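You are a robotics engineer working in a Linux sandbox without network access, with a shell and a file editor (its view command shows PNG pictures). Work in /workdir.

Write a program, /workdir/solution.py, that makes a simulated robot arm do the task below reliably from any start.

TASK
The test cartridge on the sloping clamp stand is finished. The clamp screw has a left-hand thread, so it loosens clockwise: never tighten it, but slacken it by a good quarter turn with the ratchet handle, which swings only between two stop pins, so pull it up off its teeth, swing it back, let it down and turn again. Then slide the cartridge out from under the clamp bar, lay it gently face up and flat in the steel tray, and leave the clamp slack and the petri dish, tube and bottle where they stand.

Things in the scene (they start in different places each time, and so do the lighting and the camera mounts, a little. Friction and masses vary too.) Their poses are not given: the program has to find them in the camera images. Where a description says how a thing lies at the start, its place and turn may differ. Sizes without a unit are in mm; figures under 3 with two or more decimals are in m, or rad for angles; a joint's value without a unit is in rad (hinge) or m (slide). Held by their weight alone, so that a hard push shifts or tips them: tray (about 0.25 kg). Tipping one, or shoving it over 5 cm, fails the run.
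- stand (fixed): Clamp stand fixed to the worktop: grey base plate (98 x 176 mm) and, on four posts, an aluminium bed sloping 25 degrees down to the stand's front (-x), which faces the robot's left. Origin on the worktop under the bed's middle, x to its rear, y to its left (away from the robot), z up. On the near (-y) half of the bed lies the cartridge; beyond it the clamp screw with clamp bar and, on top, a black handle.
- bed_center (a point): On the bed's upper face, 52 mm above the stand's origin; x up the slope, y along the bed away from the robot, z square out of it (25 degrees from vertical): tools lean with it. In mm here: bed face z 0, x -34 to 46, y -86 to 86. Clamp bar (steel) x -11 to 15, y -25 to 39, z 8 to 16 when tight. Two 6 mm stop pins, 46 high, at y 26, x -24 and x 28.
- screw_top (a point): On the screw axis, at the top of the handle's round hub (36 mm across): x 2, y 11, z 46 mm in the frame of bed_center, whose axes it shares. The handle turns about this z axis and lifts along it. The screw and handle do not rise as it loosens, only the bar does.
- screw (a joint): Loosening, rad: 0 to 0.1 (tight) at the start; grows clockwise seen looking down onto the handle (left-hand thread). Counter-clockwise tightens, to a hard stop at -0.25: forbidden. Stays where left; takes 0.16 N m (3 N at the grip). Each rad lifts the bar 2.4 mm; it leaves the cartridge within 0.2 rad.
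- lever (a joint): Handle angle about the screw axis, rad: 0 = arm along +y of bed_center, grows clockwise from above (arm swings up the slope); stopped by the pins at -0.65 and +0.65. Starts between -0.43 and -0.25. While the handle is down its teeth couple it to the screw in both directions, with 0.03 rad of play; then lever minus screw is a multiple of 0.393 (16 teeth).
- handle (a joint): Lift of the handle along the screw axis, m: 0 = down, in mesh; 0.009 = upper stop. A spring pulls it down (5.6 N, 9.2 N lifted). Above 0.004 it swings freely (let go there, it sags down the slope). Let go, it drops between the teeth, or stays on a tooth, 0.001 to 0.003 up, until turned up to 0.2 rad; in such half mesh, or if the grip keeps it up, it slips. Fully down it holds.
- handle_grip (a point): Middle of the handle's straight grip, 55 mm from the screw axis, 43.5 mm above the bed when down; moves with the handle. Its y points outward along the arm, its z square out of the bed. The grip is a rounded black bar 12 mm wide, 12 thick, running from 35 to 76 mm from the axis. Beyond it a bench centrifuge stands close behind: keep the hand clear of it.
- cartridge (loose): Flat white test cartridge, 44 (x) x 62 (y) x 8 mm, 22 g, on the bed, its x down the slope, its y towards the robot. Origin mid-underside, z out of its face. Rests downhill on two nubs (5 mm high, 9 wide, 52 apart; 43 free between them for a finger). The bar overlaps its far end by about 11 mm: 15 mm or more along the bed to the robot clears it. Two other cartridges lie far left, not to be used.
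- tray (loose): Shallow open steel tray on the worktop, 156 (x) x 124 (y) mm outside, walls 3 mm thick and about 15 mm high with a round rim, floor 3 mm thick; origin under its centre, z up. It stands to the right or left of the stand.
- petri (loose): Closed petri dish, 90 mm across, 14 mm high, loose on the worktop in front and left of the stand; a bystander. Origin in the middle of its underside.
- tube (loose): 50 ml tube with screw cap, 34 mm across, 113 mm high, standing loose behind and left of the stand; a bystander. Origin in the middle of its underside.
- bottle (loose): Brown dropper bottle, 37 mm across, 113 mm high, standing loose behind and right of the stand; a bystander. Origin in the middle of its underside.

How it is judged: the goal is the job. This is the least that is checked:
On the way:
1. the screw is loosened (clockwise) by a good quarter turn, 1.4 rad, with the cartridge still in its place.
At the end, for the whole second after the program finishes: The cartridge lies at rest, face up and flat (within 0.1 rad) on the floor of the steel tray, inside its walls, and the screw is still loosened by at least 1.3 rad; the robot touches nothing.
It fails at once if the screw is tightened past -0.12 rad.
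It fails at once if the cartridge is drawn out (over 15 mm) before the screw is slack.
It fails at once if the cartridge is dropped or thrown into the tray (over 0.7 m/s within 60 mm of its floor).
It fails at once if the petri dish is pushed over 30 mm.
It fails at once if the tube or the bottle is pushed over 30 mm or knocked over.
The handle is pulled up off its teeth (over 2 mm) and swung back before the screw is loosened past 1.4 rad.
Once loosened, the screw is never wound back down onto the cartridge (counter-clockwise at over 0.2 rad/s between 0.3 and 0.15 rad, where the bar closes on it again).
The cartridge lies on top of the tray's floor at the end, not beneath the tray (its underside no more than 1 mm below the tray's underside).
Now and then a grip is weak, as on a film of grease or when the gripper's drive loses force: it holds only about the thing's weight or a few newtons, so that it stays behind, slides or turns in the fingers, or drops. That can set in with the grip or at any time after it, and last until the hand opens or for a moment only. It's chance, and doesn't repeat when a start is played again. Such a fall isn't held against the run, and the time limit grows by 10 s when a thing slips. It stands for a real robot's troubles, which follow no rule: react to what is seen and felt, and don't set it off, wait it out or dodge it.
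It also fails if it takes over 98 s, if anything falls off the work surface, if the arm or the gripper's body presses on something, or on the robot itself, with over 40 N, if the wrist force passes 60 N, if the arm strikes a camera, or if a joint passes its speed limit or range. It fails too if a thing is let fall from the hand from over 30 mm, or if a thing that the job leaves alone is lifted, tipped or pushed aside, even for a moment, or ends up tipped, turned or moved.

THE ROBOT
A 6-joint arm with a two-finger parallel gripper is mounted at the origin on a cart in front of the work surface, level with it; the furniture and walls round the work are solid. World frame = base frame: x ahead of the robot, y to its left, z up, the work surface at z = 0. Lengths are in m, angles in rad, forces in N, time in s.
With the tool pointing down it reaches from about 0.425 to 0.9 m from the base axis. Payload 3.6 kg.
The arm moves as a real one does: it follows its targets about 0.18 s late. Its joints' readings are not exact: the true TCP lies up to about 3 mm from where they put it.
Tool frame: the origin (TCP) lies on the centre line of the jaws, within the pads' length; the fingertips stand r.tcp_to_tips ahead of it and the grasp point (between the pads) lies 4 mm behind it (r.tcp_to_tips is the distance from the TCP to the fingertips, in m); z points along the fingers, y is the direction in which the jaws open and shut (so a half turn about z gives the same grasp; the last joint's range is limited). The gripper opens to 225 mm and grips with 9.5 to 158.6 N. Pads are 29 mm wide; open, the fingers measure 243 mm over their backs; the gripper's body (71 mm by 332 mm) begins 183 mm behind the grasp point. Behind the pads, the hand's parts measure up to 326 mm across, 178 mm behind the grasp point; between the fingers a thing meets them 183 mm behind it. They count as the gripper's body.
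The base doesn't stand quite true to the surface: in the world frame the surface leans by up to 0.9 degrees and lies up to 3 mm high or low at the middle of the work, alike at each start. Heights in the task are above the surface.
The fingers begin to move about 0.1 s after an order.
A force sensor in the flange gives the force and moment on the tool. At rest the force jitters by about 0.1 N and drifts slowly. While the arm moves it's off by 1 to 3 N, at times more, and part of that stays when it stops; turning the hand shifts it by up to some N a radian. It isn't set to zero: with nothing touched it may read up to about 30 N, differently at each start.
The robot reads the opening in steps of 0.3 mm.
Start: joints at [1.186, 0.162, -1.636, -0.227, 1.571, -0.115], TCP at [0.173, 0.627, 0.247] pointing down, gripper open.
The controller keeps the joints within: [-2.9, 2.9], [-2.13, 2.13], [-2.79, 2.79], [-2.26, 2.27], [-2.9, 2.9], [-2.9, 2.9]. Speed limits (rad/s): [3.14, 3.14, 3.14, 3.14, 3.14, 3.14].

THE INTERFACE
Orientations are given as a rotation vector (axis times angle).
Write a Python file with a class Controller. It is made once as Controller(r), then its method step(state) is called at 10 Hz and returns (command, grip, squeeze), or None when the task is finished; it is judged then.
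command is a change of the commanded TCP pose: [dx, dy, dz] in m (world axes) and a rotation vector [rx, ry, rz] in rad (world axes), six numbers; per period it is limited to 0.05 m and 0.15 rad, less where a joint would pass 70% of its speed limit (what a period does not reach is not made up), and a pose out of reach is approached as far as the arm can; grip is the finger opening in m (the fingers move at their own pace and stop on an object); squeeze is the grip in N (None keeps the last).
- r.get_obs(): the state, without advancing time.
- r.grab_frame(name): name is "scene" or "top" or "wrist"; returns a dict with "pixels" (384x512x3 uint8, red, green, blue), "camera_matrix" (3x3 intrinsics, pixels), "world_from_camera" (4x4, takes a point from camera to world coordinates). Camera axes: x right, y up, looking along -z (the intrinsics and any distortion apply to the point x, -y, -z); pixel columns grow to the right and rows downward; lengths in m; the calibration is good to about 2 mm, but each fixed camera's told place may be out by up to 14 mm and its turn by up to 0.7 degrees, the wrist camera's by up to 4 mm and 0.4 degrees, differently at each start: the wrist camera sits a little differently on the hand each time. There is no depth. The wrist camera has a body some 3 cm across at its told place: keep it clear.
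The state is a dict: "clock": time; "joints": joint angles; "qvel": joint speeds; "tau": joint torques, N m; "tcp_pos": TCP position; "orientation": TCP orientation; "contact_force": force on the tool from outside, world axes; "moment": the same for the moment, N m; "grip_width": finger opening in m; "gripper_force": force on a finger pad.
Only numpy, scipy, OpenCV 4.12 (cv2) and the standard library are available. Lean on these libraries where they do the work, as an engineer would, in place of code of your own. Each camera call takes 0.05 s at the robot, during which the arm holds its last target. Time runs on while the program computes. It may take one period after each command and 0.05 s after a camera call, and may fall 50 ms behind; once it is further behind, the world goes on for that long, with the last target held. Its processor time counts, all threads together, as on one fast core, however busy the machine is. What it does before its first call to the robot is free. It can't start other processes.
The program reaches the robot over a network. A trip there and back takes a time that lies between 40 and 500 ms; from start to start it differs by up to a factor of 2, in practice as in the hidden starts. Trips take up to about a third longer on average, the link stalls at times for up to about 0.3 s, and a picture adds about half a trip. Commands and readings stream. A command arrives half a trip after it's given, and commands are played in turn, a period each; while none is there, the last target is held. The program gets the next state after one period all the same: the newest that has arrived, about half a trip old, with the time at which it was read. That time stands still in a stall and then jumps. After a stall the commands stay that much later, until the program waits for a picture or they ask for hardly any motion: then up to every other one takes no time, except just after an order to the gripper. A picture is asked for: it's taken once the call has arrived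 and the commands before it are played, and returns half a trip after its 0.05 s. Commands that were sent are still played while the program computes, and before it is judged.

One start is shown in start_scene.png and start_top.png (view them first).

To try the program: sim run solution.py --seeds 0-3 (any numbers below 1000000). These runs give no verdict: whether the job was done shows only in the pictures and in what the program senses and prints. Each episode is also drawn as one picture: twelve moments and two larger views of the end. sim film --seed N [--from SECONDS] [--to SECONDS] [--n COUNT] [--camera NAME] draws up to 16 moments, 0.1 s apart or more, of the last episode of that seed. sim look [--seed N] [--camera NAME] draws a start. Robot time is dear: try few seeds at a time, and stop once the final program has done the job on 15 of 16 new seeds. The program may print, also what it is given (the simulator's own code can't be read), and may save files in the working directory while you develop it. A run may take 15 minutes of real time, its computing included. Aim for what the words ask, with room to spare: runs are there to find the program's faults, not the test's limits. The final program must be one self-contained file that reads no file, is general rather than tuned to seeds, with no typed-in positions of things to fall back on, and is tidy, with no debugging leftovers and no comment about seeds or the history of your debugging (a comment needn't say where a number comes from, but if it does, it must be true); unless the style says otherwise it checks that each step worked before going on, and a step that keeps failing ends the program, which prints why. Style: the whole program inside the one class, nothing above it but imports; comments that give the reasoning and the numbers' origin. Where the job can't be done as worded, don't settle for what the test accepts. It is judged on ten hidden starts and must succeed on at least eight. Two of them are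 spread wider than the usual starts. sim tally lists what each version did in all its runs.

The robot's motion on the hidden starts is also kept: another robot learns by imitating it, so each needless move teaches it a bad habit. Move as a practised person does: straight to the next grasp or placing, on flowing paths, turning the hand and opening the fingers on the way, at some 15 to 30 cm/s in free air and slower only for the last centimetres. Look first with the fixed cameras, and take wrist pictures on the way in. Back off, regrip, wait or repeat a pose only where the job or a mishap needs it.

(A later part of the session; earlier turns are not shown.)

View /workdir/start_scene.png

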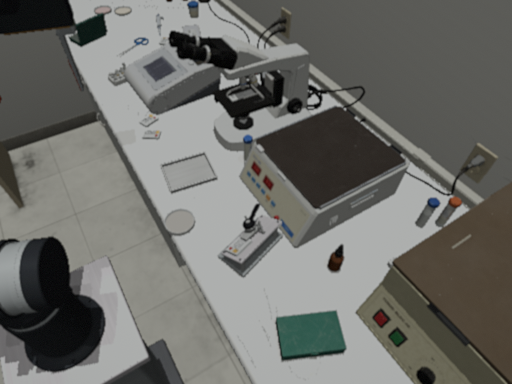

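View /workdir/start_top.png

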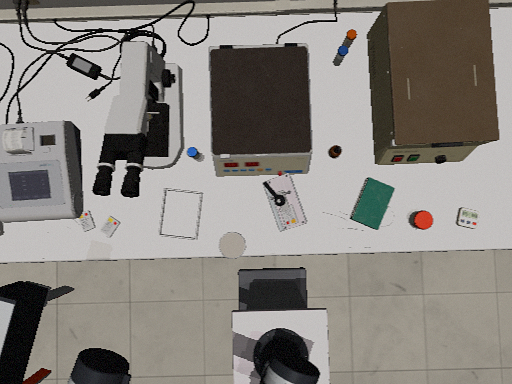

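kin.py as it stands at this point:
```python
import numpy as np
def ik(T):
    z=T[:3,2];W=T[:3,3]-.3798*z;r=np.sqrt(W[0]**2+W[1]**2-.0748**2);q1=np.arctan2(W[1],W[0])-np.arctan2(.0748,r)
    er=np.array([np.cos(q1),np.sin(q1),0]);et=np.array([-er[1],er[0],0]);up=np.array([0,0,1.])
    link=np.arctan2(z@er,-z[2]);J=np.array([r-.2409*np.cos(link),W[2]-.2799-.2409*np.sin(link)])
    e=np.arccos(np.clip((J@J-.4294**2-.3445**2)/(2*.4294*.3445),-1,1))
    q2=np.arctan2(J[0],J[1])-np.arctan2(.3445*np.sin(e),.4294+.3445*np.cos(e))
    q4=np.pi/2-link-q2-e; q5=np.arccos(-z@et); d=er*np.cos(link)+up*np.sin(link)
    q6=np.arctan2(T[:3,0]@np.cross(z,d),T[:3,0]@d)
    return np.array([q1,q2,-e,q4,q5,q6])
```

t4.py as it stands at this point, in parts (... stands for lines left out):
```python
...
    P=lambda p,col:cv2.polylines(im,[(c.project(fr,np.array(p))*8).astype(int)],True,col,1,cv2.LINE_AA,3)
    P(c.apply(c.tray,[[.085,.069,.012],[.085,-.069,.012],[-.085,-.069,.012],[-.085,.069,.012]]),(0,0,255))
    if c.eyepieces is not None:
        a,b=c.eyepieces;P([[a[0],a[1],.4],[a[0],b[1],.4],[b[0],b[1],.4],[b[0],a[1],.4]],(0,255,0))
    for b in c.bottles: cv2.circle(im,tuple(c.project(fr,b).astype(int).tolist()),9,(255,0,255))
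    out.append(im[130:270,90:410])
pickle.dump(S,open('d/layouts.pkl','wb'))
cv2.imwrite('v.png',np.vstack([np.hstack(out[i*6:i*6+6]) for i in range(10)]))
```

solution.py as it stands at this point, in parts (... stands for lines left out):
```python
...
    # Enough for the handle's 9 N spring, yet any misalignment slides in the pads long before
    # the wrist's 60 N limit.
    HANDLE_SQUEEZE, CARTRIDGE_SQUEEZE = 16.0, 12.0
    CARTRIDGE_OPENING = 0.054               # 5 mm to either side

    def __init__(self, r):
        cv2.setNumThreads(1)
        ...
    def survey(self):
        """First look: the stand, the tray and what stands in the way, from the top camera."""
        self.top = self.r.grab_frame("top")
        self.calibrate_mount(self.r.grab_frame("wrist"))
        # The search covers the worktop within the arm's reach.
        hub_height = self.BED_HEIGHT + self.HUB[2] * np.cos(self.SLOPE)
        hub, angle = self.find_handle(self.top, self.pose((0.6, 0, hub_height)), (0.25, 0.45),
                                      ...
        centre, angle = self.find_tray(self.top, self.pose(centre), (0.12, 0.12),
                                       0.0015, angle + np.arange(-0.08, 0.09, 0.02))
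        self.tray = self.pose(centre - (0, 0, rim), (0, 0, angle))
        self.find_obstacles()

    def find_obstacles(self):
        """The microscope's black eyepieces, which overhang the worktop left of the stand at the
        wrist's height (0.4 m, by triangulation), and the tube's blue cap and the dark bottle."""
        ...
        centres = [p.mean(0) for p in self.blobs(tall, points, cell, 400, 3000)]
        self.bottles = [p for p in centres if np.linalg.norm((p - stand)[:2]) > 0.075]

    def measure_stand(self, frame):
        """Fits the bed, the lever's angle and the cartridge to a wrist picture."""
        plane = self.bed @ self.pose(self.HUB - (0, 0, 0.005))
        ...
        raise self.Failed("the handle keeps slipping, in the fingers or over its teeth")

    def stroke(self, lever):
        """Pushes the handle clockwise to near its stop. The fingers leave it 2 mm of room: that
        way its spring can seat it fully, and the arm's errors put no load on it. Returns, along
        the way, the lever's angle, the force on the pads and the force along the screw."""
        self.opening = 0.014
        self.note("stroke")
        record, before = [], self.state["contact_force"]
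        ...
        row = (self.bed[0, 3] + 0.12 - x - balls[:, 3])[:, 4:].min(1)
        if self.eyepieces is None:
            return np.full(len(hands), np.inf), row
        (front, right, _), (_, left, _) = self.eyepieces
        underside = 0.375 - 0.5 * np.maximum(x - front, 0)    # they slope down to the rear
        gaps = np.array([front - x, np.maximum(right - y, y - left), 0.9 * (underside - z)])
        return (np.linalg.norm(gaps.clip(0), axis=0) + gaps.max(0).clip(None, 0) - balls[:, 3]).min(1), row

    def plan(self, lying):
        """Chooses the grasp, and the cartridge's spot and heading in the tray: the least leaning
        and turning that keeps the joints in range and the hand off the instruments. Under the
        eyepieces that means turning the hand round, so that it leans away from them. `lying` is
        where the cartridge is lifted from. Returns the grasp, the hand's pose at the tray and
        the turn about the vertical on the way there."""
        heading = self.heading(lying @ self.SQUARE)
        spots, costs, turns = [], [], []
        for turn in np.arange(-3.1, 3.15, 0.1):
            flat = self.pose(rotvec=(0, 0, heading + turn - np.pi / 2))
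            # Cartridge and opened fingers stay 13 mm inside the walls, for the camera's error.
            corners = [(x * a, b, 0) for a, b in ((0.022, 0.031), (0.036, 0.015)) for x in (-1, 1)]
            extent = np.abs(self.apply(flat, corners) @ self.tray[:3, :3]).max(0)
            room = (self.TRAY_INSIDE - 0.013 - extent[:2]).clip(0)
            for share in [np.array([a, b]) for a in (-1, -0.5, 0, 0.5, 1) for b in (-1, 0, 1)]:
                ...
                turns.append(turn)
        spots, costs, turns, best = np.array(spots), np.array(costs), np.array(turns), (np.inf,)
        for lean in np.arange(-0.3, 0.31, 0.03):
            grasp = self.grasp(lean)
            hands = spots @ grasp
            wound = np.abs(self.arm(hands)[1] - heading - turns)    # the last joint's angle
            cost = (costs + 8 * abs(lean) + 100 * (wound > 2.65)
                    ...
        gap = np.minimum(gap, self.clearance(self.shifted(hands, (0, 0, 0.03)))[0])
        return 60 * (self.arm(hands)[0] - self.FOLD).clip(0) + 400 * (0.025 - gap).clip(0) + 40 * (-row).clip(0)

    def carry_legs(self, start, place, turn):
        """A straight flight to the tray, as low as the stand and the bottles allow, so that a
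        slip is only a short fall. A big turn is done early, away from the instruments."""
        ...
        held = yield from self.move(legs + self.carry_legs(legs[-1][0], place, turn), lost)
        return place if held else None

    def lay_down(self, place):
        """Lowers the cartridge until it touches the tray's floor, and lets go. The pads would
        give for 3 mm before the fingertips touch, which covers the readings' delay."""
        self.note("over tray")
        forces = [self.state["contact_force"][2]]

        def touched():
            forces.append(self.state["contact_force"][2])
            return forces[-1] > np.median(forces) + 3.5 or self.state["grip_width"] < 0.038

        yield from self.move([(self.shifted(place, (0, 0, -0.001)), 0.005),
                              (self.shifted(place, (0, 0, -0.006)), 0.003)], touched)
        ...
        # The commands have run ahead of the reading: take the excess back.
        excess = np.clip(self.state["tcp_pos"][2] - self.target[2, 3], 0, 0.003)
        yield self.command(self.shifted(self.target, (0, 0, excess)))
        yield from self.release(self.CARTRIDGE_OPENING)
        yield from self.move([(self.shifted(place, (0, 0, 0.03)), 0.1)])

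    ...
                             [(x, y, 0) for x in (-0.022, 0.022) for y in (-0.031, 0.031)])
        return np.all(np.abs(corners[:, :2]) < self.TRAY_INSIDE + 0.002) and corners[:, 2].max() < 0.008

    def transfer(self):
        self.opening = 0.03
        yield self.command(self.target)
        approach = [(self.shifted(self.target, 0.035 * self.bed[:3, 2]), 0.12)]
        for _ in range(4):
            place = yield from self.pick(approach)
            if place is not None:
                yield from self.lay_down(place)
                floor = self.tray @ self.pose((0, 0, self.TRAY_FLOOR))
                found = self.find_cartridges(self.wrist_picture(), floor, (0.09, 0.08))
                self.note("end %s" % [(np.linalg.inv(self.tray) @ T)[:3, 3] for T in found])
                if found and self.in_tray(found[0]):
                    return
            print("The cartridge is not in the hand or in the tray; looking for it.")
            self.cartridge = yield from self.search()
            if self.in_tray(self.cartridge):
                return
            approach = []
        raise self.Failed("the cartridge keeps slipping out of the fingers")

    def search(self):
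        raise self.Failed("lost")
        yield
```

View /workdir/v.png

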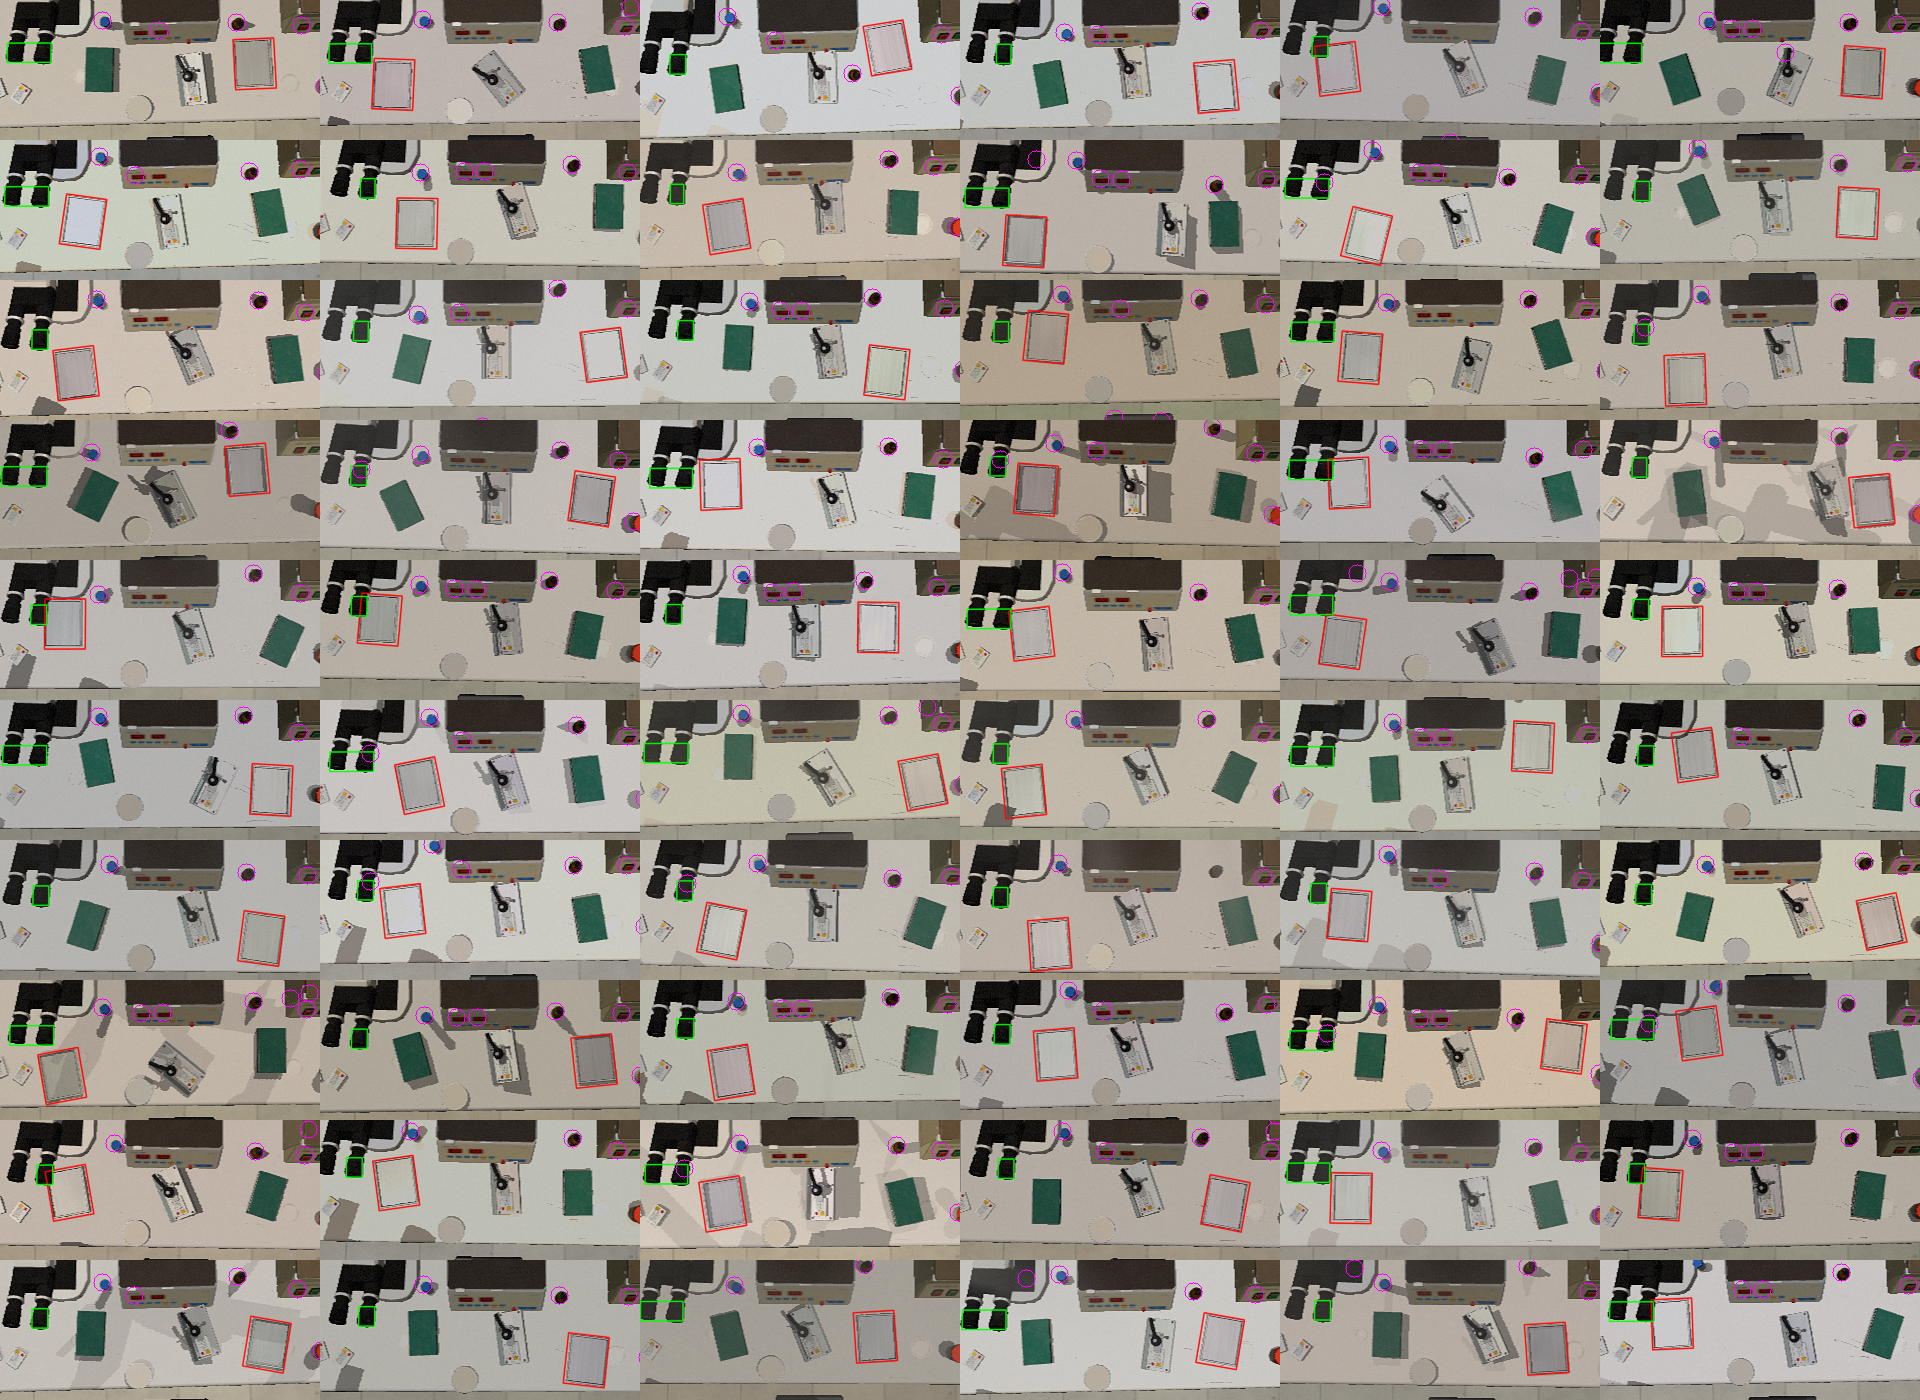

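```bash
cd /workdir; python3 - <<'E'
s=open('solution.py').read()
def cut(a,b,new):
    global s
    i=s.index(a);j=s.index(b,i) if b else len(s);s=s[:i]+new+s[j:]
def rep(a,b):
    global s
    assert a in s,a
    s=s.replace(a,b)
cut('    def find_obstacles','    def measure_stand','''    def find_eyepieces(self):
        """The microscope's black eyepieces overhang the worktop left of the stand at the height
        of the wrist (0.4 m, by triangulation). Returns their front right corner, if seen."""
        cell = 0.003
        image, points = self.flatten(self.top, self.pose((*self.bed[:2, 3] + (0.05, 0.4), 0.4)),
                                     (0.15, 0.26), cell)
        colour = self.balanced(cv2.blur(image, (3, 3)))
        black = (colour.max(2) < 0.45) & (np.ptp(colour, axis=2) < 0.09)
        black = cv2.morphologyEx(black.astype(np.uint8), cv2.MORPH_OPEN, np.ones((7, 7)))
        # What runs out of the map on the right is the centrifuge's lid. Of the rest the largest
        # part is the microscope's head and stage; the right eyepiece juts out in front of it.
        parts = [p for p in self.blobs(black, points, cell, 1200, np.inf)
                 if p[:, 1].min() > points[..., 1].min()]
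        if not parts:
            return None
        right = max(parts, key=lambda p: len(p) * (p[:, 1].max() < points[..., 1].max()
                                                   or p[:, 0].max() >= points[..., 0].max()))[:, 1].min()
        tip = np.vstack(parts)
        tip = tip[np.abs(tip[:, 1] - right - 0.04) < 0.05]
        return tip[tip[:, 0] < tip[:, 0].min() + 0.05].min(0)

    def find_bottles(self):
        """Places of things like the brown bottle or the tube's blue cap, to be flown over."""
        cell = 0.003
        image, points = self.flatten(self.top, self.pose((*self.bed[:2, 3], 0.08)), (0.2, 0.45), cell)
        red, green, blue = np.moveaxis(self.balanced(cv2.blur(image, (2, 2))), 2, 0)
        mask = ((green < 0.45) & (green < red + 0.03)) | ((blue > 1.4 * red + 0.1) & (blue > 1.2 * green))
        mask = cv2.morphologyEx(mask.astype(np.uint8), cv2.MORPH_OPEN, np.ones((6, 6)))
        found = [p.mean(0) for p in self.blobs(mask, np.dstack([points, red - blue]), cell, 400, 3000)]
        return [p[:3] for p in found if abs(p[3]) > 0.03]      # plain black is the handle

''')
rep('''        right = max(parts, key=lambda p: len(p) * (p[:, 1].max() < points[..., 1].max()
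                                                   or p[:, 0].max() >= points[..., 0].max()))[:, 1].min()
''','''        right = max(parts, key=len)[:, 1].min()
''')
rep("        self.find_obstacles()\n","        self.eyepieces, self.bottles = self.find_eyepieces(), self.find_bottles()\n")
rep('''        (front, right, _), (_, left, _) = self.eyepieces
        underside = 0.375 - 0.5 * np.maximum(x - front, 0)    # they slope down to the rear
''','''        # The pair is 115 mm across, and slopes down to the rear.
        front, right, left = self.eyepieces[0] - 0.003, self.eyepieces[1] - 0.003, self.eyepieces[1] + 0.115
        underside = 0.375 - 0.5 * np.maximum(x - front, 0)
''')
rep("self.opening = 0.014","self.opening = 0.0155")
rep("leave it 2 mm of room","leave it 3.5 mm of room")
rep('''        self.calibrate_mount(self.r.grab_frame("wrist"))
''','''        self.first_view = self.r.grab_frame("wrist")
        self.calibrate_mount(self.first_view)
''')
rep('''    def plan(self, lying):''','''    def plan(self, lying, size, along):''')
rep('''where the cartridge is lifted from. Returns''','''where the cartridge is lifted from, `size` its extent across and along the pads, and
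        `along` how far from its middle it is to be held. Returns''')
rep('''            corners = [(x * a, b, 0) for a, b in ((0.022, 0.031), (0.036, 0.015)) for x in (-1, 1)]
''','')
rep('''        spots, costs, turns = [], [], []
''','''        corners = [(side * x, y, 0) for x, y in (size / 2, (size[0] / 2 + 0.014, 0.015 + abs(along)))
                   for side in (-1, 1)]
        spots, costs, turns = [], [], []
''')
rep("            grasp = self.grasp(lean)\n","            grasp = self.pose((0, along, 0)) @ self.grasp(lean)\n")
cut('    def carry_legs','    def lay_down','''    def flight(self, start, end, turn):
        """Legs of a straight flight, as low as the stand and the bottles allow, so that a slip
        is only a short fall. A big `turn` is done early, away from the instruments."""
        share = np.linspace(0, 1, 13)
        points = np.linspace(start[:3, 3], end[:3, 3], len(share))
        need = np.full(len(share), min(start[2, 3], end[2, 3]))
        x, y, _ = self.apply(np.linalg.inv(self.bed), points * (1, 1, 0) + (0, 0, self.bed[2, 3])).T
        need[(x > 0.01) & (x < 0.09) & (np.abs(y) < 0.13)] = self.bed[2, 3] + 0.06     # the bed's high edge
        need[(np.abs(x) < 0.08) & (y > -0.03) & (y < 0.14)] = self.bed[2, 3] + 0.1     # the handle
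        for bottle in self.bottles:
            need[np.linalg.norm((points - bottle)[:, :2], axis=1) < 0.07] = self.tray[2, 3] + 0.15
        need[0], need[-1] = start[2, 3], end[2, 3]
        apart = np.linalg.norm(points[:, None, :2] - points[:, :2], axis=2)
        points[:, 2] = (need - 0.45 * apart).max(1)
        tilts = Slerp([0, 1], Rotation.from_matrix(
            [start[:3, :3], (self.pose(rotvec=(0, 0, -turn)) @ end)[:3, :3]]))
        legs = []
        for point, done in zip(points[1:], np.minimum(share[1:] / (0.5 if abs(turn) > 1 else 0.7), 1)):
            turned = Rotation.from_rotvec((0, 0, turn * done)) * tilts(done)
            legs.append((self.pose(point, turned.as_rotvec()), 0.22))
        return legs + [(end, 0.15)]

    def on_bed(self, cartridge):
        x, y, z = self.apply(np.linalg.inv(self.bed), cartridge[:3, 3])
        return abs(z) < 0.006 and -0.034 < x < 0.046 and -0.09 < y < 0

    def pick(self, cartridge, size, approach):
        """Grasps the cartridge after the `approach` legs and carries it to just over the tray's
        floor. Returns the hand's pose for laying it down, or None if it is not in the hand."""
        if self.on_bed(cartridge):
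            # The lower finger goes between the nubs, 1 mm uphill so as not to press the cartridge
            # against them. The way out: up, within the 4 mm that the bar has risen; uphill, so that
            # the finger clears the nub; and along the bed to 22 mm from the seat, clear of the bar.
            x, y, _ = self.apply(np.linalg.inv(self.bed), cartridge[:3, 3]) - self.SEAT
            along, uphill, out = np.clip(-y, -0.02, 0.02), max(0.012 - x, 0.001), min(-0.022 - y, 0)
            way = [((0.001, 0, 0), 0.04), ((0.001, 0, 0.0025), 0.01), ((uphill, out / 8, 0.0025), 0.035),
                   ((uphill, out, 0.0025), 0.05), ((uphill - 0.003, out - 0.003, 0.035), 0.1)]
            way = [(self.shifted(cartridge, self.bed[:3, :3] @ to), speed) for to, speed in way]
        else:
            along, way = 0, [(cartridge, 0.03), (self.shifted(cartridge, (0, 0, 0.035)), 0.1)]
        grasp, place, turn = self.plan(way[-2][0], size, along)
        self.note("plan lean %.2f turn %.1f" % (np.arcsin(-grasp[1, 2]), turn))
        grip, *way_out = [(T @ grasp, speed) for T, speed in way]
        above = lambda height: self.shifted(grip[0], height * cartridge[:3, 2])
        self.opening = opening = size[0] + 0.01
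        if approach:
            approach = approach + [(above(0.055), 0.2)]
        else:
            approach = [(above(0.025), 0.1)]
        yield from self.move(approach + [(above(0.012), 0.12), grip])
        yield from self.wait(self.arrived, 1.5)
        self.note("at cartridge")
        yield from self.close(self.CARTRIDGE_SQUEEZE)
        self.note("closed")
        lost = lambda: abs(self.state["grip_width"] - size[0]) > 0.006
        if lost():
            yield from self.release(max(opening, self.state["grip_width"] + 0.006))
            yield from self.move([(above(0.035), 0.1)])
            return None
        legs = way_out + self.flight(way_out[-1][0], self.shifted(place, (0, 0, 0.03)), turn)
        legs += [(self.shifted(place, (0, 0, 0.015)), 0.12), (self.shifted(place, (0, 0, 0.005)), 0.07)]
        return place if (yield from self.move(legs, lost)) else None

''')
rep('''forces = [self.state["contact_force"][2]]
''','''forces, width = [self.state["contact_force"][2]], self.state["grip_width"]
''')
rep('self.state["grip_width"] < 0.038\n','self.state["grip_width"] < width - 0.006\n')
rep("self.release(self.CARTRIDGE_OPENING)","self.release(width + 0.01)")
rep("    CARTRIDGE_OPENING = 0.054               # 5 mm to either side\n","")
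rep("    SEAT =","    SIZE = np.array([0.044, 0.062])         # the cartridge\n    SEAT =")
cut('    def transfer',None,'''    def transfer(self):
        """Takes the cartridge to the tray, picking it up again wherever it slips out."""
        self.opening = 0.03
        yield self.command(self.target)
        cartridge, size = self.cartridge, self.SIZE
        approach = [(self.shifted(self.target, 0.035 * self.bed[:3, 2]), 0.12)]
        for _ in range(4):
            place = yield from self.pick(cartridge, size, approach)
            if place is not None:
                yield from self.lay_down(place)
                floor = self.tray @ self.pose((0, 0, self.TRAY_FLOOR))
                found = self.find_cartridges(self.wrist_picture(), floor, (0.09, 0.08))
                self.note("end %s" % [(np.linalg.inv(self.tray) @ T)[:3, 3] for T in found])
                if found and self.in_tray(found[0]):
                    return
            print("The cartridge is neither in the hand nor in its place in the tray; looking for it.")
            cartridge = yield from self.search()
            if self.in_tray(cartridge):
                return
            (cartridge, size), approach = self.best_sides(cartridge), []
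        raise self.Failed("the cartridge keeps slipping out of the fingers")

    # ------------------------------------------------------------------ after a slip

    def best_sides(self, cartridge):
        """Picks the pair of sides that leaves the fingers most room from the stand's base and the
        tray's walls. Returns the cartridge's pose turned so that the jaws close along its x, with
        its y away from the robot, and its size in those axes."""
        def outside(T, half, points):
            return (np.abs(self.apply(np.linalg.inv(T), points)[:, :2]) - half).max(1)

        base = self.pose(self.bed[:3, 3], (0, 0, self.heading(self.bed @ self.SQUARE) - np.pi / 2))
        options = []
        for quarter in range(4):
            T, size = cartridge @ self.pose(rotvec=(0, 0, quarter * np.pi / 2)), np.roll(self.SIZE, quarter)
            if self.on_bed(cartridge):
                options.append((T[:3, 1] @ self.bed[:3, 1], quarter, T, size))
            elif T[0, 1] >= 0:
                fingers = self.apply(T, [(side * (size[0] / 2 + x), y, 0) for side in (-1, 1)
                                         for x in (0.005, 0.014) for y in (-0.015, 0, 0.015)])
                room = min(outside(base, (0.049, 0.088), fingers).min(),
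                           np.abs(outside(self.tray, self.TRAY_INSIDE + 0.0015, fingers)).min(), 0.02)
                options.append((room + 0.004 * T[0, 1], quarter, T, size))
        return max(options)[2:]

    def spot_cartridge(self, frame, near):
        """The cartridge as one wrist picture shows it, on the bed or else lying level near `near`.
        The spare cartridges, which the first picture shows, do not count."""
        for T in self.find_cartridges(frame, self.bed @ self.pose(self.SEAT), (0.06, 0.08)):
            if self.on_bed(T):
                return T
        level = self.pose((*near[:2], self.tray[2, 3]))
        spares = self.find_cartridges(self.first_view, level, (0.3, 0.3))
        for T in self.find_cartridges(frame, level, (0.22, 0.25)):
            if all(np.linalg.norm((T - spare)[:3, 3]) > 0.03 for spare in spares):
                return T
        return None

    def search(self):
        """Looks for the cartridge from above the spot where it was missed, then from close by,
        and returns its pose. The hand ends 45 mm over it."""
        near = self.state["tcp_pos"]
        turns = np.array([self.pose(rotvec=(0, 0, a)) for a in np.arange(12) * np.pi / 6]) @ self.SQUARE
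        # High enough to pass over the bottles; far enough back to turn clear of the eyepieces.
        view = self.pose((self.target[0, 3] - 0.04, self.target[1, 3], self.tray[2, 3] + 0.14),
                         (0, 0, -np.pi / 2)) @ self.SQUARE
        while self.clearance(self.shifted(turns, view[:3, 3]))[0].min() < 0.02:
            view[0, 3] -= 0.01
        view = view @ self.within_reach(view)
        back = self.shifted(self.target, (min(view[0, 3] - self.target[0, 3] + 0.04, 0), 0, 0.01))
        raised = self.shifted(self.target, view[:3, 3] - self.target[:3, 3])
        # The last joint's range decides which way the hand turns to face forward again.
        base = self.arm(self.target)[1]
        heading = base + (self.heading(self.target) - base + np.pi) % (2 * np.pi) - np.pi
        half_turned = self.pose(view[:3, 3], (0, 0, heading / 2 - np.pi / 2)) @ self.SQUARE
        yield from self.move([(back, 0.15), (raised, 0.15)])
        self.opening = 0.16
        yield from self.move([(half_turned, 0.15), (view, 0.15)])
        yield from self.wait(lambda: self.state["grip_width"] > 0.15)
        far = self.wrist_picture()
        rough = self.spot_cartridge(far, near)
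        if rough is None:
            raise self.Failed("the cartridge is not to be seen face up near where it slipped")
        if self.in_tray(rough):
            return rough
        lying, size = self.best_sides(rough)
        over = lying @ self.pose((0, 0, 0.045)) @ self.plan(lying, size, 0)[0]
        self.opening = size[0] + 0.03
        yield from self.move(self.flight(self.target, over, self.heading(over)))
        yield from self.wait(self.arrived, 1.0)
        close_up = self.wrist_picture()

        # The height at which the two views agree; it may lie on top of something.
        def seen_at(frame, height):
            found = self.find_cartridges(frame, rough @ self.pose((0, 0, height)), (0.06, 0.06))
            return found[0] if found else None

        marks = self.cartridge_edges()
        pairs = [(seen_at(far, h), seen_at(close_up, h)) for h in np.arange(0, 0.03, 0.003)]
        pairs = [(a, b) for a, b in pairs if a is not None and b is not None]
        if not pairs:
            raise self.Failed("the cartridge cannot be made out from close by")
        start = min(pairs, key=lambda pair: np.linalg.norm((pair[0] - pair[1])[:3, 3]))[1]
        placed = lambda x: start @ self.pose(x[:3], (0, 0, x[3]))
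        x, _ = self.fit([far, close_up], lambda x: self.moved(placed(x), marks), [0.005, 0.005, 0.005, 0.1], (2, 1.5))
        height = self.apply(np.linalg.inv(rough), placed(x)[:3, 3])[2]
        self.note("found %s height %.4f" % (placed(x)[:3, 3], height))
        # Two views give the height to 2 or 3 mm; the bed's and the worktop's are better known.
        start = placed(x) @ self.pose((0, 0, -height if height < 0.005 else 0.001))
        placed = lambda x: start @ self.pose((x[0], x[1], 0), (0, 0, x[2]))
        x, _ = self.fit([close_up], lambda x: self.moved(placed(x), marks), [0.005, 0.005, 0.1], (3, 1.5))
        return placed(x)
''')
open('solution.py','w').write(s)
s=open('t4.py').read()
s=s.replace("a,b=c.eyepieces;","a=c.eyepieces;b=a+[.05,.115,0];")
open('t4.py','w').write(s)
E
python3 t4.py; cat > t5.py <<'E'
import pickle,numpy as np,time
from solution import Controller
from kin import ik
np.set_printoptions(precision=3,suppress=True,linewidth=200)
for i,bed,tray,eye,bot,mount in pickle.load(open('d/layouts.pkl','rb')):
    c=Controller.__new__(Controller);c.r=type('R',(),{'tcp_to_tips':.008});c.bed,c.tray,c.eyepieces,c.bottles,c.told_mount=bed,tray,eye,bot,mount
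    ca=bed@c.pose(c.SEAT+(.012,-.022,.0025));t=time.process_time();g,place,turn=c.plan(ca,c.SIZE,0);t=time.process_time()-t
    out=ca@c.pose((-.003,-.003,.033))@g
    P=np.array(c.path(out,c.flight(out,c.shifted(place,(0,0,.03)),turn)+[(place,.1)]));Q=np.array([ik(T) for T in P]);gap,row=c.clearance(P)
    print(i,'tray',tray[:2,3],'eye',eye[:2],'lean %.2f turn %.1f gap %.3f row %.3f elbow %.2f q6 %.2f qd %.2f zmax %.3f T %.1f cpu %.2f'%(np.arcsin(-g[1,2]),turn,gap.min(),row.min(),max(c.arm(ca@g)[0],c.arm(P)[0].max()),np.abs(Q[:,5]).max(),np.abs(np.diff(Q,axis=0)).max()*10,P[:,2,3].max(),len(P)/10,t))
E
python3 t5.py
```

View /workdir/v.png

```text
2 tray [ 0.558 -0.223] eye [0.554 0.361] lean -0.00 turn 0.0 gap 0.177 row 0.008 elbow 2.57 q6 0.66 qd 0.83 zmax 0.111 T 1.9 cpu 0.09
3 tray [0.491 0.391] eye [0.552 0.359] lean 0.15 turn 1.7 gap -0.024 row 0.025 elbow 2.61 q6 1.97 qd 1.18 zmax 0.151 T 3.1 cpu 0.09
4 tray [ 0.612 -0.199] eye [0.525 0.374] lean -0.00 turn 0.0 gap 0.119 row 0.004 elbow 2.46 q6 0.52 qd 0.78 zmax 0.150 T 2.4 cpu 0.09
5 tray [ 0.482 -0.227] eye [0.551 0.361] lean -0.00 turn 0.0 gap 0.124 row 0.109 elbow 2.45 q6 0.74 qd 0.86 zmax 0.111 T 2.0 cpu 0.09
6 tray [0.543 0.445] eye [0.57  0.369] lean 0.06 turn 2.4 gap 0.018 row 0.043 elbow 2.67 q6 2.41 qd 1.24 zmax 0.097 T 3.7 cpu 0.10
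7 tray [ 0.53  -0.251] eye [0.554 0.384] lean -0.00 turn 0.0 gap 0.111 row 0.007 elbow 2.20 q6 0.68 qd 0.72 zmax 0.150 T 2.4 cpu 0.09
8 tray [0.5   0.358] eye [0.545 0.367] lean -0.06 turn 0.8 gap 0.029 row -0.000 elbow 2.58 q6 0.55 qd 0.79 zmax 0.096 T 2.1 cpu 0.08
9 tray [0.494 0.311] eye [0.565 0.351] lean -0.00 turn -0.4 gap 0.034 row 0.102 elbow 2.59 q6 0.57 qd 0.51 zmax 0.096 T 2.3 cpu 0.08
10 tray [0.483 0.346] eye [0.551 0.379] lean -0.00 turn -0.3 gap 0.034 row 0.134 elbow 2.48 q6 0.64 qd 0.39 zmax 0.096 T 2.3 cpu 0.09
11 tray [0.434 0.419] eye [0.541 0.366] lean -0.00 turn 0.0 gap 0.031 row 0.131 elbow 2.60 q6 0.70 qd 0.40 zmax 0.096 T 2.9 cpu 0.09
12 tray [0.452 0.346] eye [0.565 0.366] lean -0.00 turn 0.0 gap 0.030 row 0.095 elbow 2.60 q6 0.26 qd 0.40 zmax 0.096 T 2.2 cpu 0.10
13 tray [ 0.527 -0.233] eye [0.558 0.365] lean -0.00 turn 0.0 gap 0.098 row 0.093 elbow 2.35 q6 0.61 qd 0.79 zmax 0.111 T 2.1 cpu 0.10
14 tray [0.461 0.382] eye [0.537 0.369] lean 0.03 turn 0.4 gap 0.025 row 0.050 elbow 2.62 q6 0.35 qd 0.36 zmax 0.096 T 2.5 cpu 0.09
15 tray [ 0.521 -0.32 ] eye [0.558 0.368] lean -0.00 turn 0.0 gap 0.116 row 0.081 elbow 2.41 q6 0.73 qd 0.77 zmax 0.110 T 2.4 cpu 0.09
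16 tray [ 0.462 -0.196] eye [0.56  0.355] lean -0.00 turn 0.0 gap 0.156 row 0.128 elbow 2.51 q6 0.71 qd 1.04 zmax 0.110 T 1.7 cpu 0.09
17 tray [0.582 0.349] eye [0.557 0.367] lean 0.21 turn 2.8 gap 0.028 row 0.043 elbow 2.62 q6 2.70 qd 1.24 zmax 0.099 T 3.9 cpu 0.09
18 tray [0.513 0.367] eye [0.556 0.353] lean -0.18 turn 0.1 gap 0.028 row 0.104 elbow 2.59 q6 0.74 qd 0.60 zmax 0.098 T 2.3 cpu 0.09
19 tray [0.438 0.35 ] eye [0.551 0.367] lean -0.00 turn 0.0 gap 0.027 row 0.144 elbow 2.48 q6 0.38 qd 0.40 zmax 0.096 T 2.2 cpu 0.09
20 tray [ 0.606 -0.199] eye [0.545 0.371] lean 0.06 turn -0.4 gap 0.174 row -0.018 elbow 2.60 q6 0.50 qd 0.76 zmax 0.111 T 2.0 cpu 0.09
21 tray [ 0.507 -0.28 ] eye [0.547 0.372] lean -0.00 turn 0.0 gap 0.106 row 0.078 elbow 2.42 q6 0.59 qd 0.79 zmax 0.110 T 2.3 cpu 0.09
22 tray [0.558 0.367] eye [0.541 0.357] lean 0.18 turn 2.8 gap 0.028 row 0.042 elbow 2.74 q6 2.79 qd 1.27 zmax 0.099 T 3.9 cpu 0.09
23 tray [0.54  0.382] eye [0.57  0.374] lean -0.15 turn 1.0 gap 0.028 row -0.002 elbow 2.64 q6 0.81 qd 1.21 zmax 0.098 T 2.3 cpu 0.09
24 tray [0.563 0.406] eye [0.561 0.356] lean 0.15 turn 2.1 gap 0.002 row 0.012 elbow 2.60 q6 2.36 qd 1.27 zmax 0.151 T 3.4 cpu 0.09
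25 tray [ 0.501 -0.28 ] eye [0.567 0.372] lean 0.09 turn 0.0 gap 0.301 row 0.038 elbow 2.59 q6 0.95 qd 1.34 zmax 0.111 T 1.6 cpu 0.10
26 tray [0.56  0.419] eye [0.549 0.372] lean 0.15 turn 2.8 gap 0.027 row 0.051 elbow 2.73 q6 2.85 qd 1.26 zmax 0.098 T 4.0 cpu 0.10
27 tray [0.575 0.437] eye [0.57  0.371] lean 0.15 turn 2.8 gap 0.027 row 0.037 elbow 2.56 q6 2.48 qd 1.21 zmax 0.098 T 4.0 cpu 0.09
28 tray [ 0.546 -0.167] eye [0.55  0.384] lean -0.00 turn 0.0 gap 0.078 row 0.063 elbow 2.30 q6 0.41 qd 0.80 zmax 0.111 T 2.0 cpu 0.10
29 tray [0.527 0.397] eye [0.539 0.361] lean 0.12 turn 2.6 gap 0.019 row 0.033 elbow 2.74 q6 2.43 qd 1.24 zmax 0.098 T 3.8 cpu 0.09
30 tray [0.5   0.427] eye [0.573 0.357] lean 0.15 turn 2.1 gap 0.023 row 0.001 elbow 2.62 q6 2.12 qd 1.11 zmax 0.146 T 3.7 cpu 0.10
31 tray [0.534 0.361] eye [0.563 0.367] lean 0.09 turn -2.3 gap 0.032 row -0.042 elbow 2.43 q6 2.61 qd 1.40 zmax 0.097 T 3.5 cpu 0.09
32 tray [ 0.47  -0.278] eye [0.548 0.372] lean -0.00 turn 0.0 gap 0.176 row 0.037 elbow 2.34 q6 0.52 qd 0.86 zmax 0.149 T 2.2 cpu 0.08
33 tray [0.486 0.302] eye [0.532 0.354] lean 0.03 turn -0.3 gap 0.026 row 0.088 elbow 2.60 q6 0.46 qd 0.44 zmax 0.096 T 2.1 cpu 0.09
34 tray [ 0.495 -0.317] eye [0.553 0.368] lean 0.12 turn -0.1 gap 0.214 row 0.005 elbow 2.62 q6 1.08 qd 0.77 zmax 0.111 T 2.1 cpu 0.10
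35 tray [0.467 0.422] eye [0.552 0.369] lean 0.03 turn 0.3 gap 0.027 row 0.051 elbow 2.61 q6 0.20 qd 0.40 zmax 0.096 T 2.6 cpu 0.09
36 tray [ 0.615 -0.218] eye [0.545 0.355] lean -0.03 turn -0.2 gap 0.153 row -0.016 elbow 2.60 q6 0.44 qd 0.72 zmax 0.144 T 2.3 cpu 0.09
37 tray [0.59  0.319] eye [0.547 0.354] lean 0.24 turn 2.8 gap 0.025 row 0.038 elbow 2.51 q6 2.79 qd 1.28 zmax 0.149 T 3.8 cpu 0.08
38 tray [ 0.441 -0.244] eye [0.547 0.366] lean 0.03 turn 0.0 gap 0.202 row 0.106 elbow 2.60 q6 0.90 qd 0.99 zmax 0.111 T 1.8 cpu 0.08
39 tray [0.536 0.359] eye [0.56  0.355] lean 0.06 turn 2.8 gap 0.027 row 0.049 elbow 2.68 q6 2.69 qd 1.31 zmax 0.097 T 3.8 cpu 0.08
40 tray [0.468 0.362] eye [0.559 0.357] lean -0.00 turn 0.0 gap 0.028 row 0.138 elbow 2.38 q6 0.60 qd 0.38 zmax 0.096 T 2.2 cpu 0.09
41 tray [0.423 0.335] eye [0.543 0.369] lean -0.00 turn 0.0 gap 0.035 row 0.120 elbow 2.60 q6 0.17 qd 0.43 zmax 0.096 T 2.1 cpu 0.10
42 tray [0.522 0.404] eye [0.553 0.372] lean 0.03 turn 2.7 gap 0.026 row 0.044 elbow 2.77 q6 2.64 qd 1.32 zmax 0.097 T 3.8 cpu 0.10
43 tray [ 0.498 -0.313] eye [0.551 0.359] lean 0.06 turn 0.0 gap 0.233 row 0.048 elbow 2.61 q6 1.11 qd 0.79 zmax 0.111 T 1.9 cpu 0.09
44 tray [0.452 0.428] eye [0.547 0.354] lean 0.30 turn 1.1 gap -0.021 row 0.003 elbow 2.60 q6 1.38 qd 0.89 zmax 0.149 T 2.8 cpu 0.09
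45 tray [ 0.5   -0.287] eye [0.539 0.37 ] lean -0.00 turn 0.0 gap 0.150 row 0.073 elbow 2.52 q6 0.81 qd 0.86 zmax 0.111 T 2.1 cpu 0.08
46 tray [0.464 0.331] eye [0.565 0.354] lean -0.00 turn 0.0 gap 0.031 row 0.136 elbow 2.57 q6 0.24 qd 0.38 zmax 0.096 T 2.5 cpu 0.08
47 tray [0.524 0.316] eye [0.55  0.363] lean -0.00 turn -0.2 gap 0.033 row 0.118 elbow 2.47 q6 0.36 qd 0.52 zmax 0.096 T 1.8 cpu 0.10
48 tray [ 0.549 -0.322] eye [0.535 0.354] lean -0.00 turn 0.0 gap 0.164 row 0.003 elbow 2.60 q6 0.91 qd 0.81 zmax 0.110 T 2.3 cpu 0.10
49 tray [0.596 0.304] eye [0.562 0.354] lean 0.21 turn 2.8 gap 0.026 row 0.036 elbow 2.52 q6 2.83 qd 1.30 zmax 0.149 T 3.8 cpu 0.09
50 tray [0.53  0.404] eye [0.549 0.357] lean 0.09 turn 2.4 gap 0.018 row 0.044 elbow 2.66 q6 2.39 qd 1.28 zmax 0.098 T 3.5 cpu 0.08
51 tray [0.563 0.382] eye [0.567 0.383] lean 0.12 turn 3.0 gap 0.028 row 0.046 elbow 2.61 q6 2.75 qd 1.28 zmax 0.098 T 4.0 cpu 0.08
52 tray [0.492 0.359] eye [0.55  0.369] lean -0.00 turn 1.0 gap 0.026 row 0.012 elbow 2.49 q6 0.65 qd 1.13 zmax 0.096 T 2.3 cpu 0.08
53 tray [ 0.492 -0.259] eye [0.564 0.354] lean -0.00 turn 0.0 gap 0.180 row 0.079 elbow 2.58 q6 0.98 qd 0.84 zmax 0.111 T 2.0 cpu 0.08
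54 tray [0.512 0.398] eye [0.554 0.364] lean 0.03 turn 2.5 gap 0.016 row 0.029 elbow 2.80 q6 2.36 qd 1.28 zmax 0.097 T 3.7 cpu 0.09
55 tray [0.525 0.434] eye [0.552 0.377] lean 0.06 turn 2.7 gap 0.014 row 0.042 elbow 2.59 q6 2.33 qd 1.29 zmax 0.097 T 3.7 cpu 0.09
56 tray [ 0.488 -0.263] eye [0.54  0.369] lean 0.06 turn 0.0 gap 0.212 row 0.056 elbow 2.59 q6 0.96 qd 0.90 zmax 0.111 T 1.8 cpu 0.08
57 tray [ 0.435 -0.26 ] eye [0.545 0.352] lean -0.00 turn 0.0 gap 0.160 row 0.135 elbow 2.56 q6 0.85 qd 0.94 zmax 0.111 T 1.9 cpu 0.09
58 tray [ 0.515 -0.157] eye [0.558 0.381] lean -0.00 turn 0.0 gap 0.169 row 0.042 elbow 2.56 q6 0.80 qd 0.95 zmax 0.111 T 1.8 cpu 0.09
59 tray [ 0.5   -0.241] eye [0.537 0.373] lean -0.00 turn 0.0 gap 0.148 row 0.049 elbow 2.46 q6 0.44 qd 0.84 zmax 0.144 T 2.2 cpu 0.09
60 tray [ 0.474 -0.262] eye [0.56  0.362] lean 0.12 turn 0.0 gap 0.246 row 0.039 elbow 2.59 q6 1.03 qd 0.93 zmax 0.111 T 1.7 cpu 0.08
61 tray [0.56  0.395] eye [0.557 0.355] lean 0.15 turn 2.7 gap 0.025 row 0.033 elbow 2.70 q6 2.55 qd 1.23 zmax 0.098 T 3.9 cpu 0.07
```

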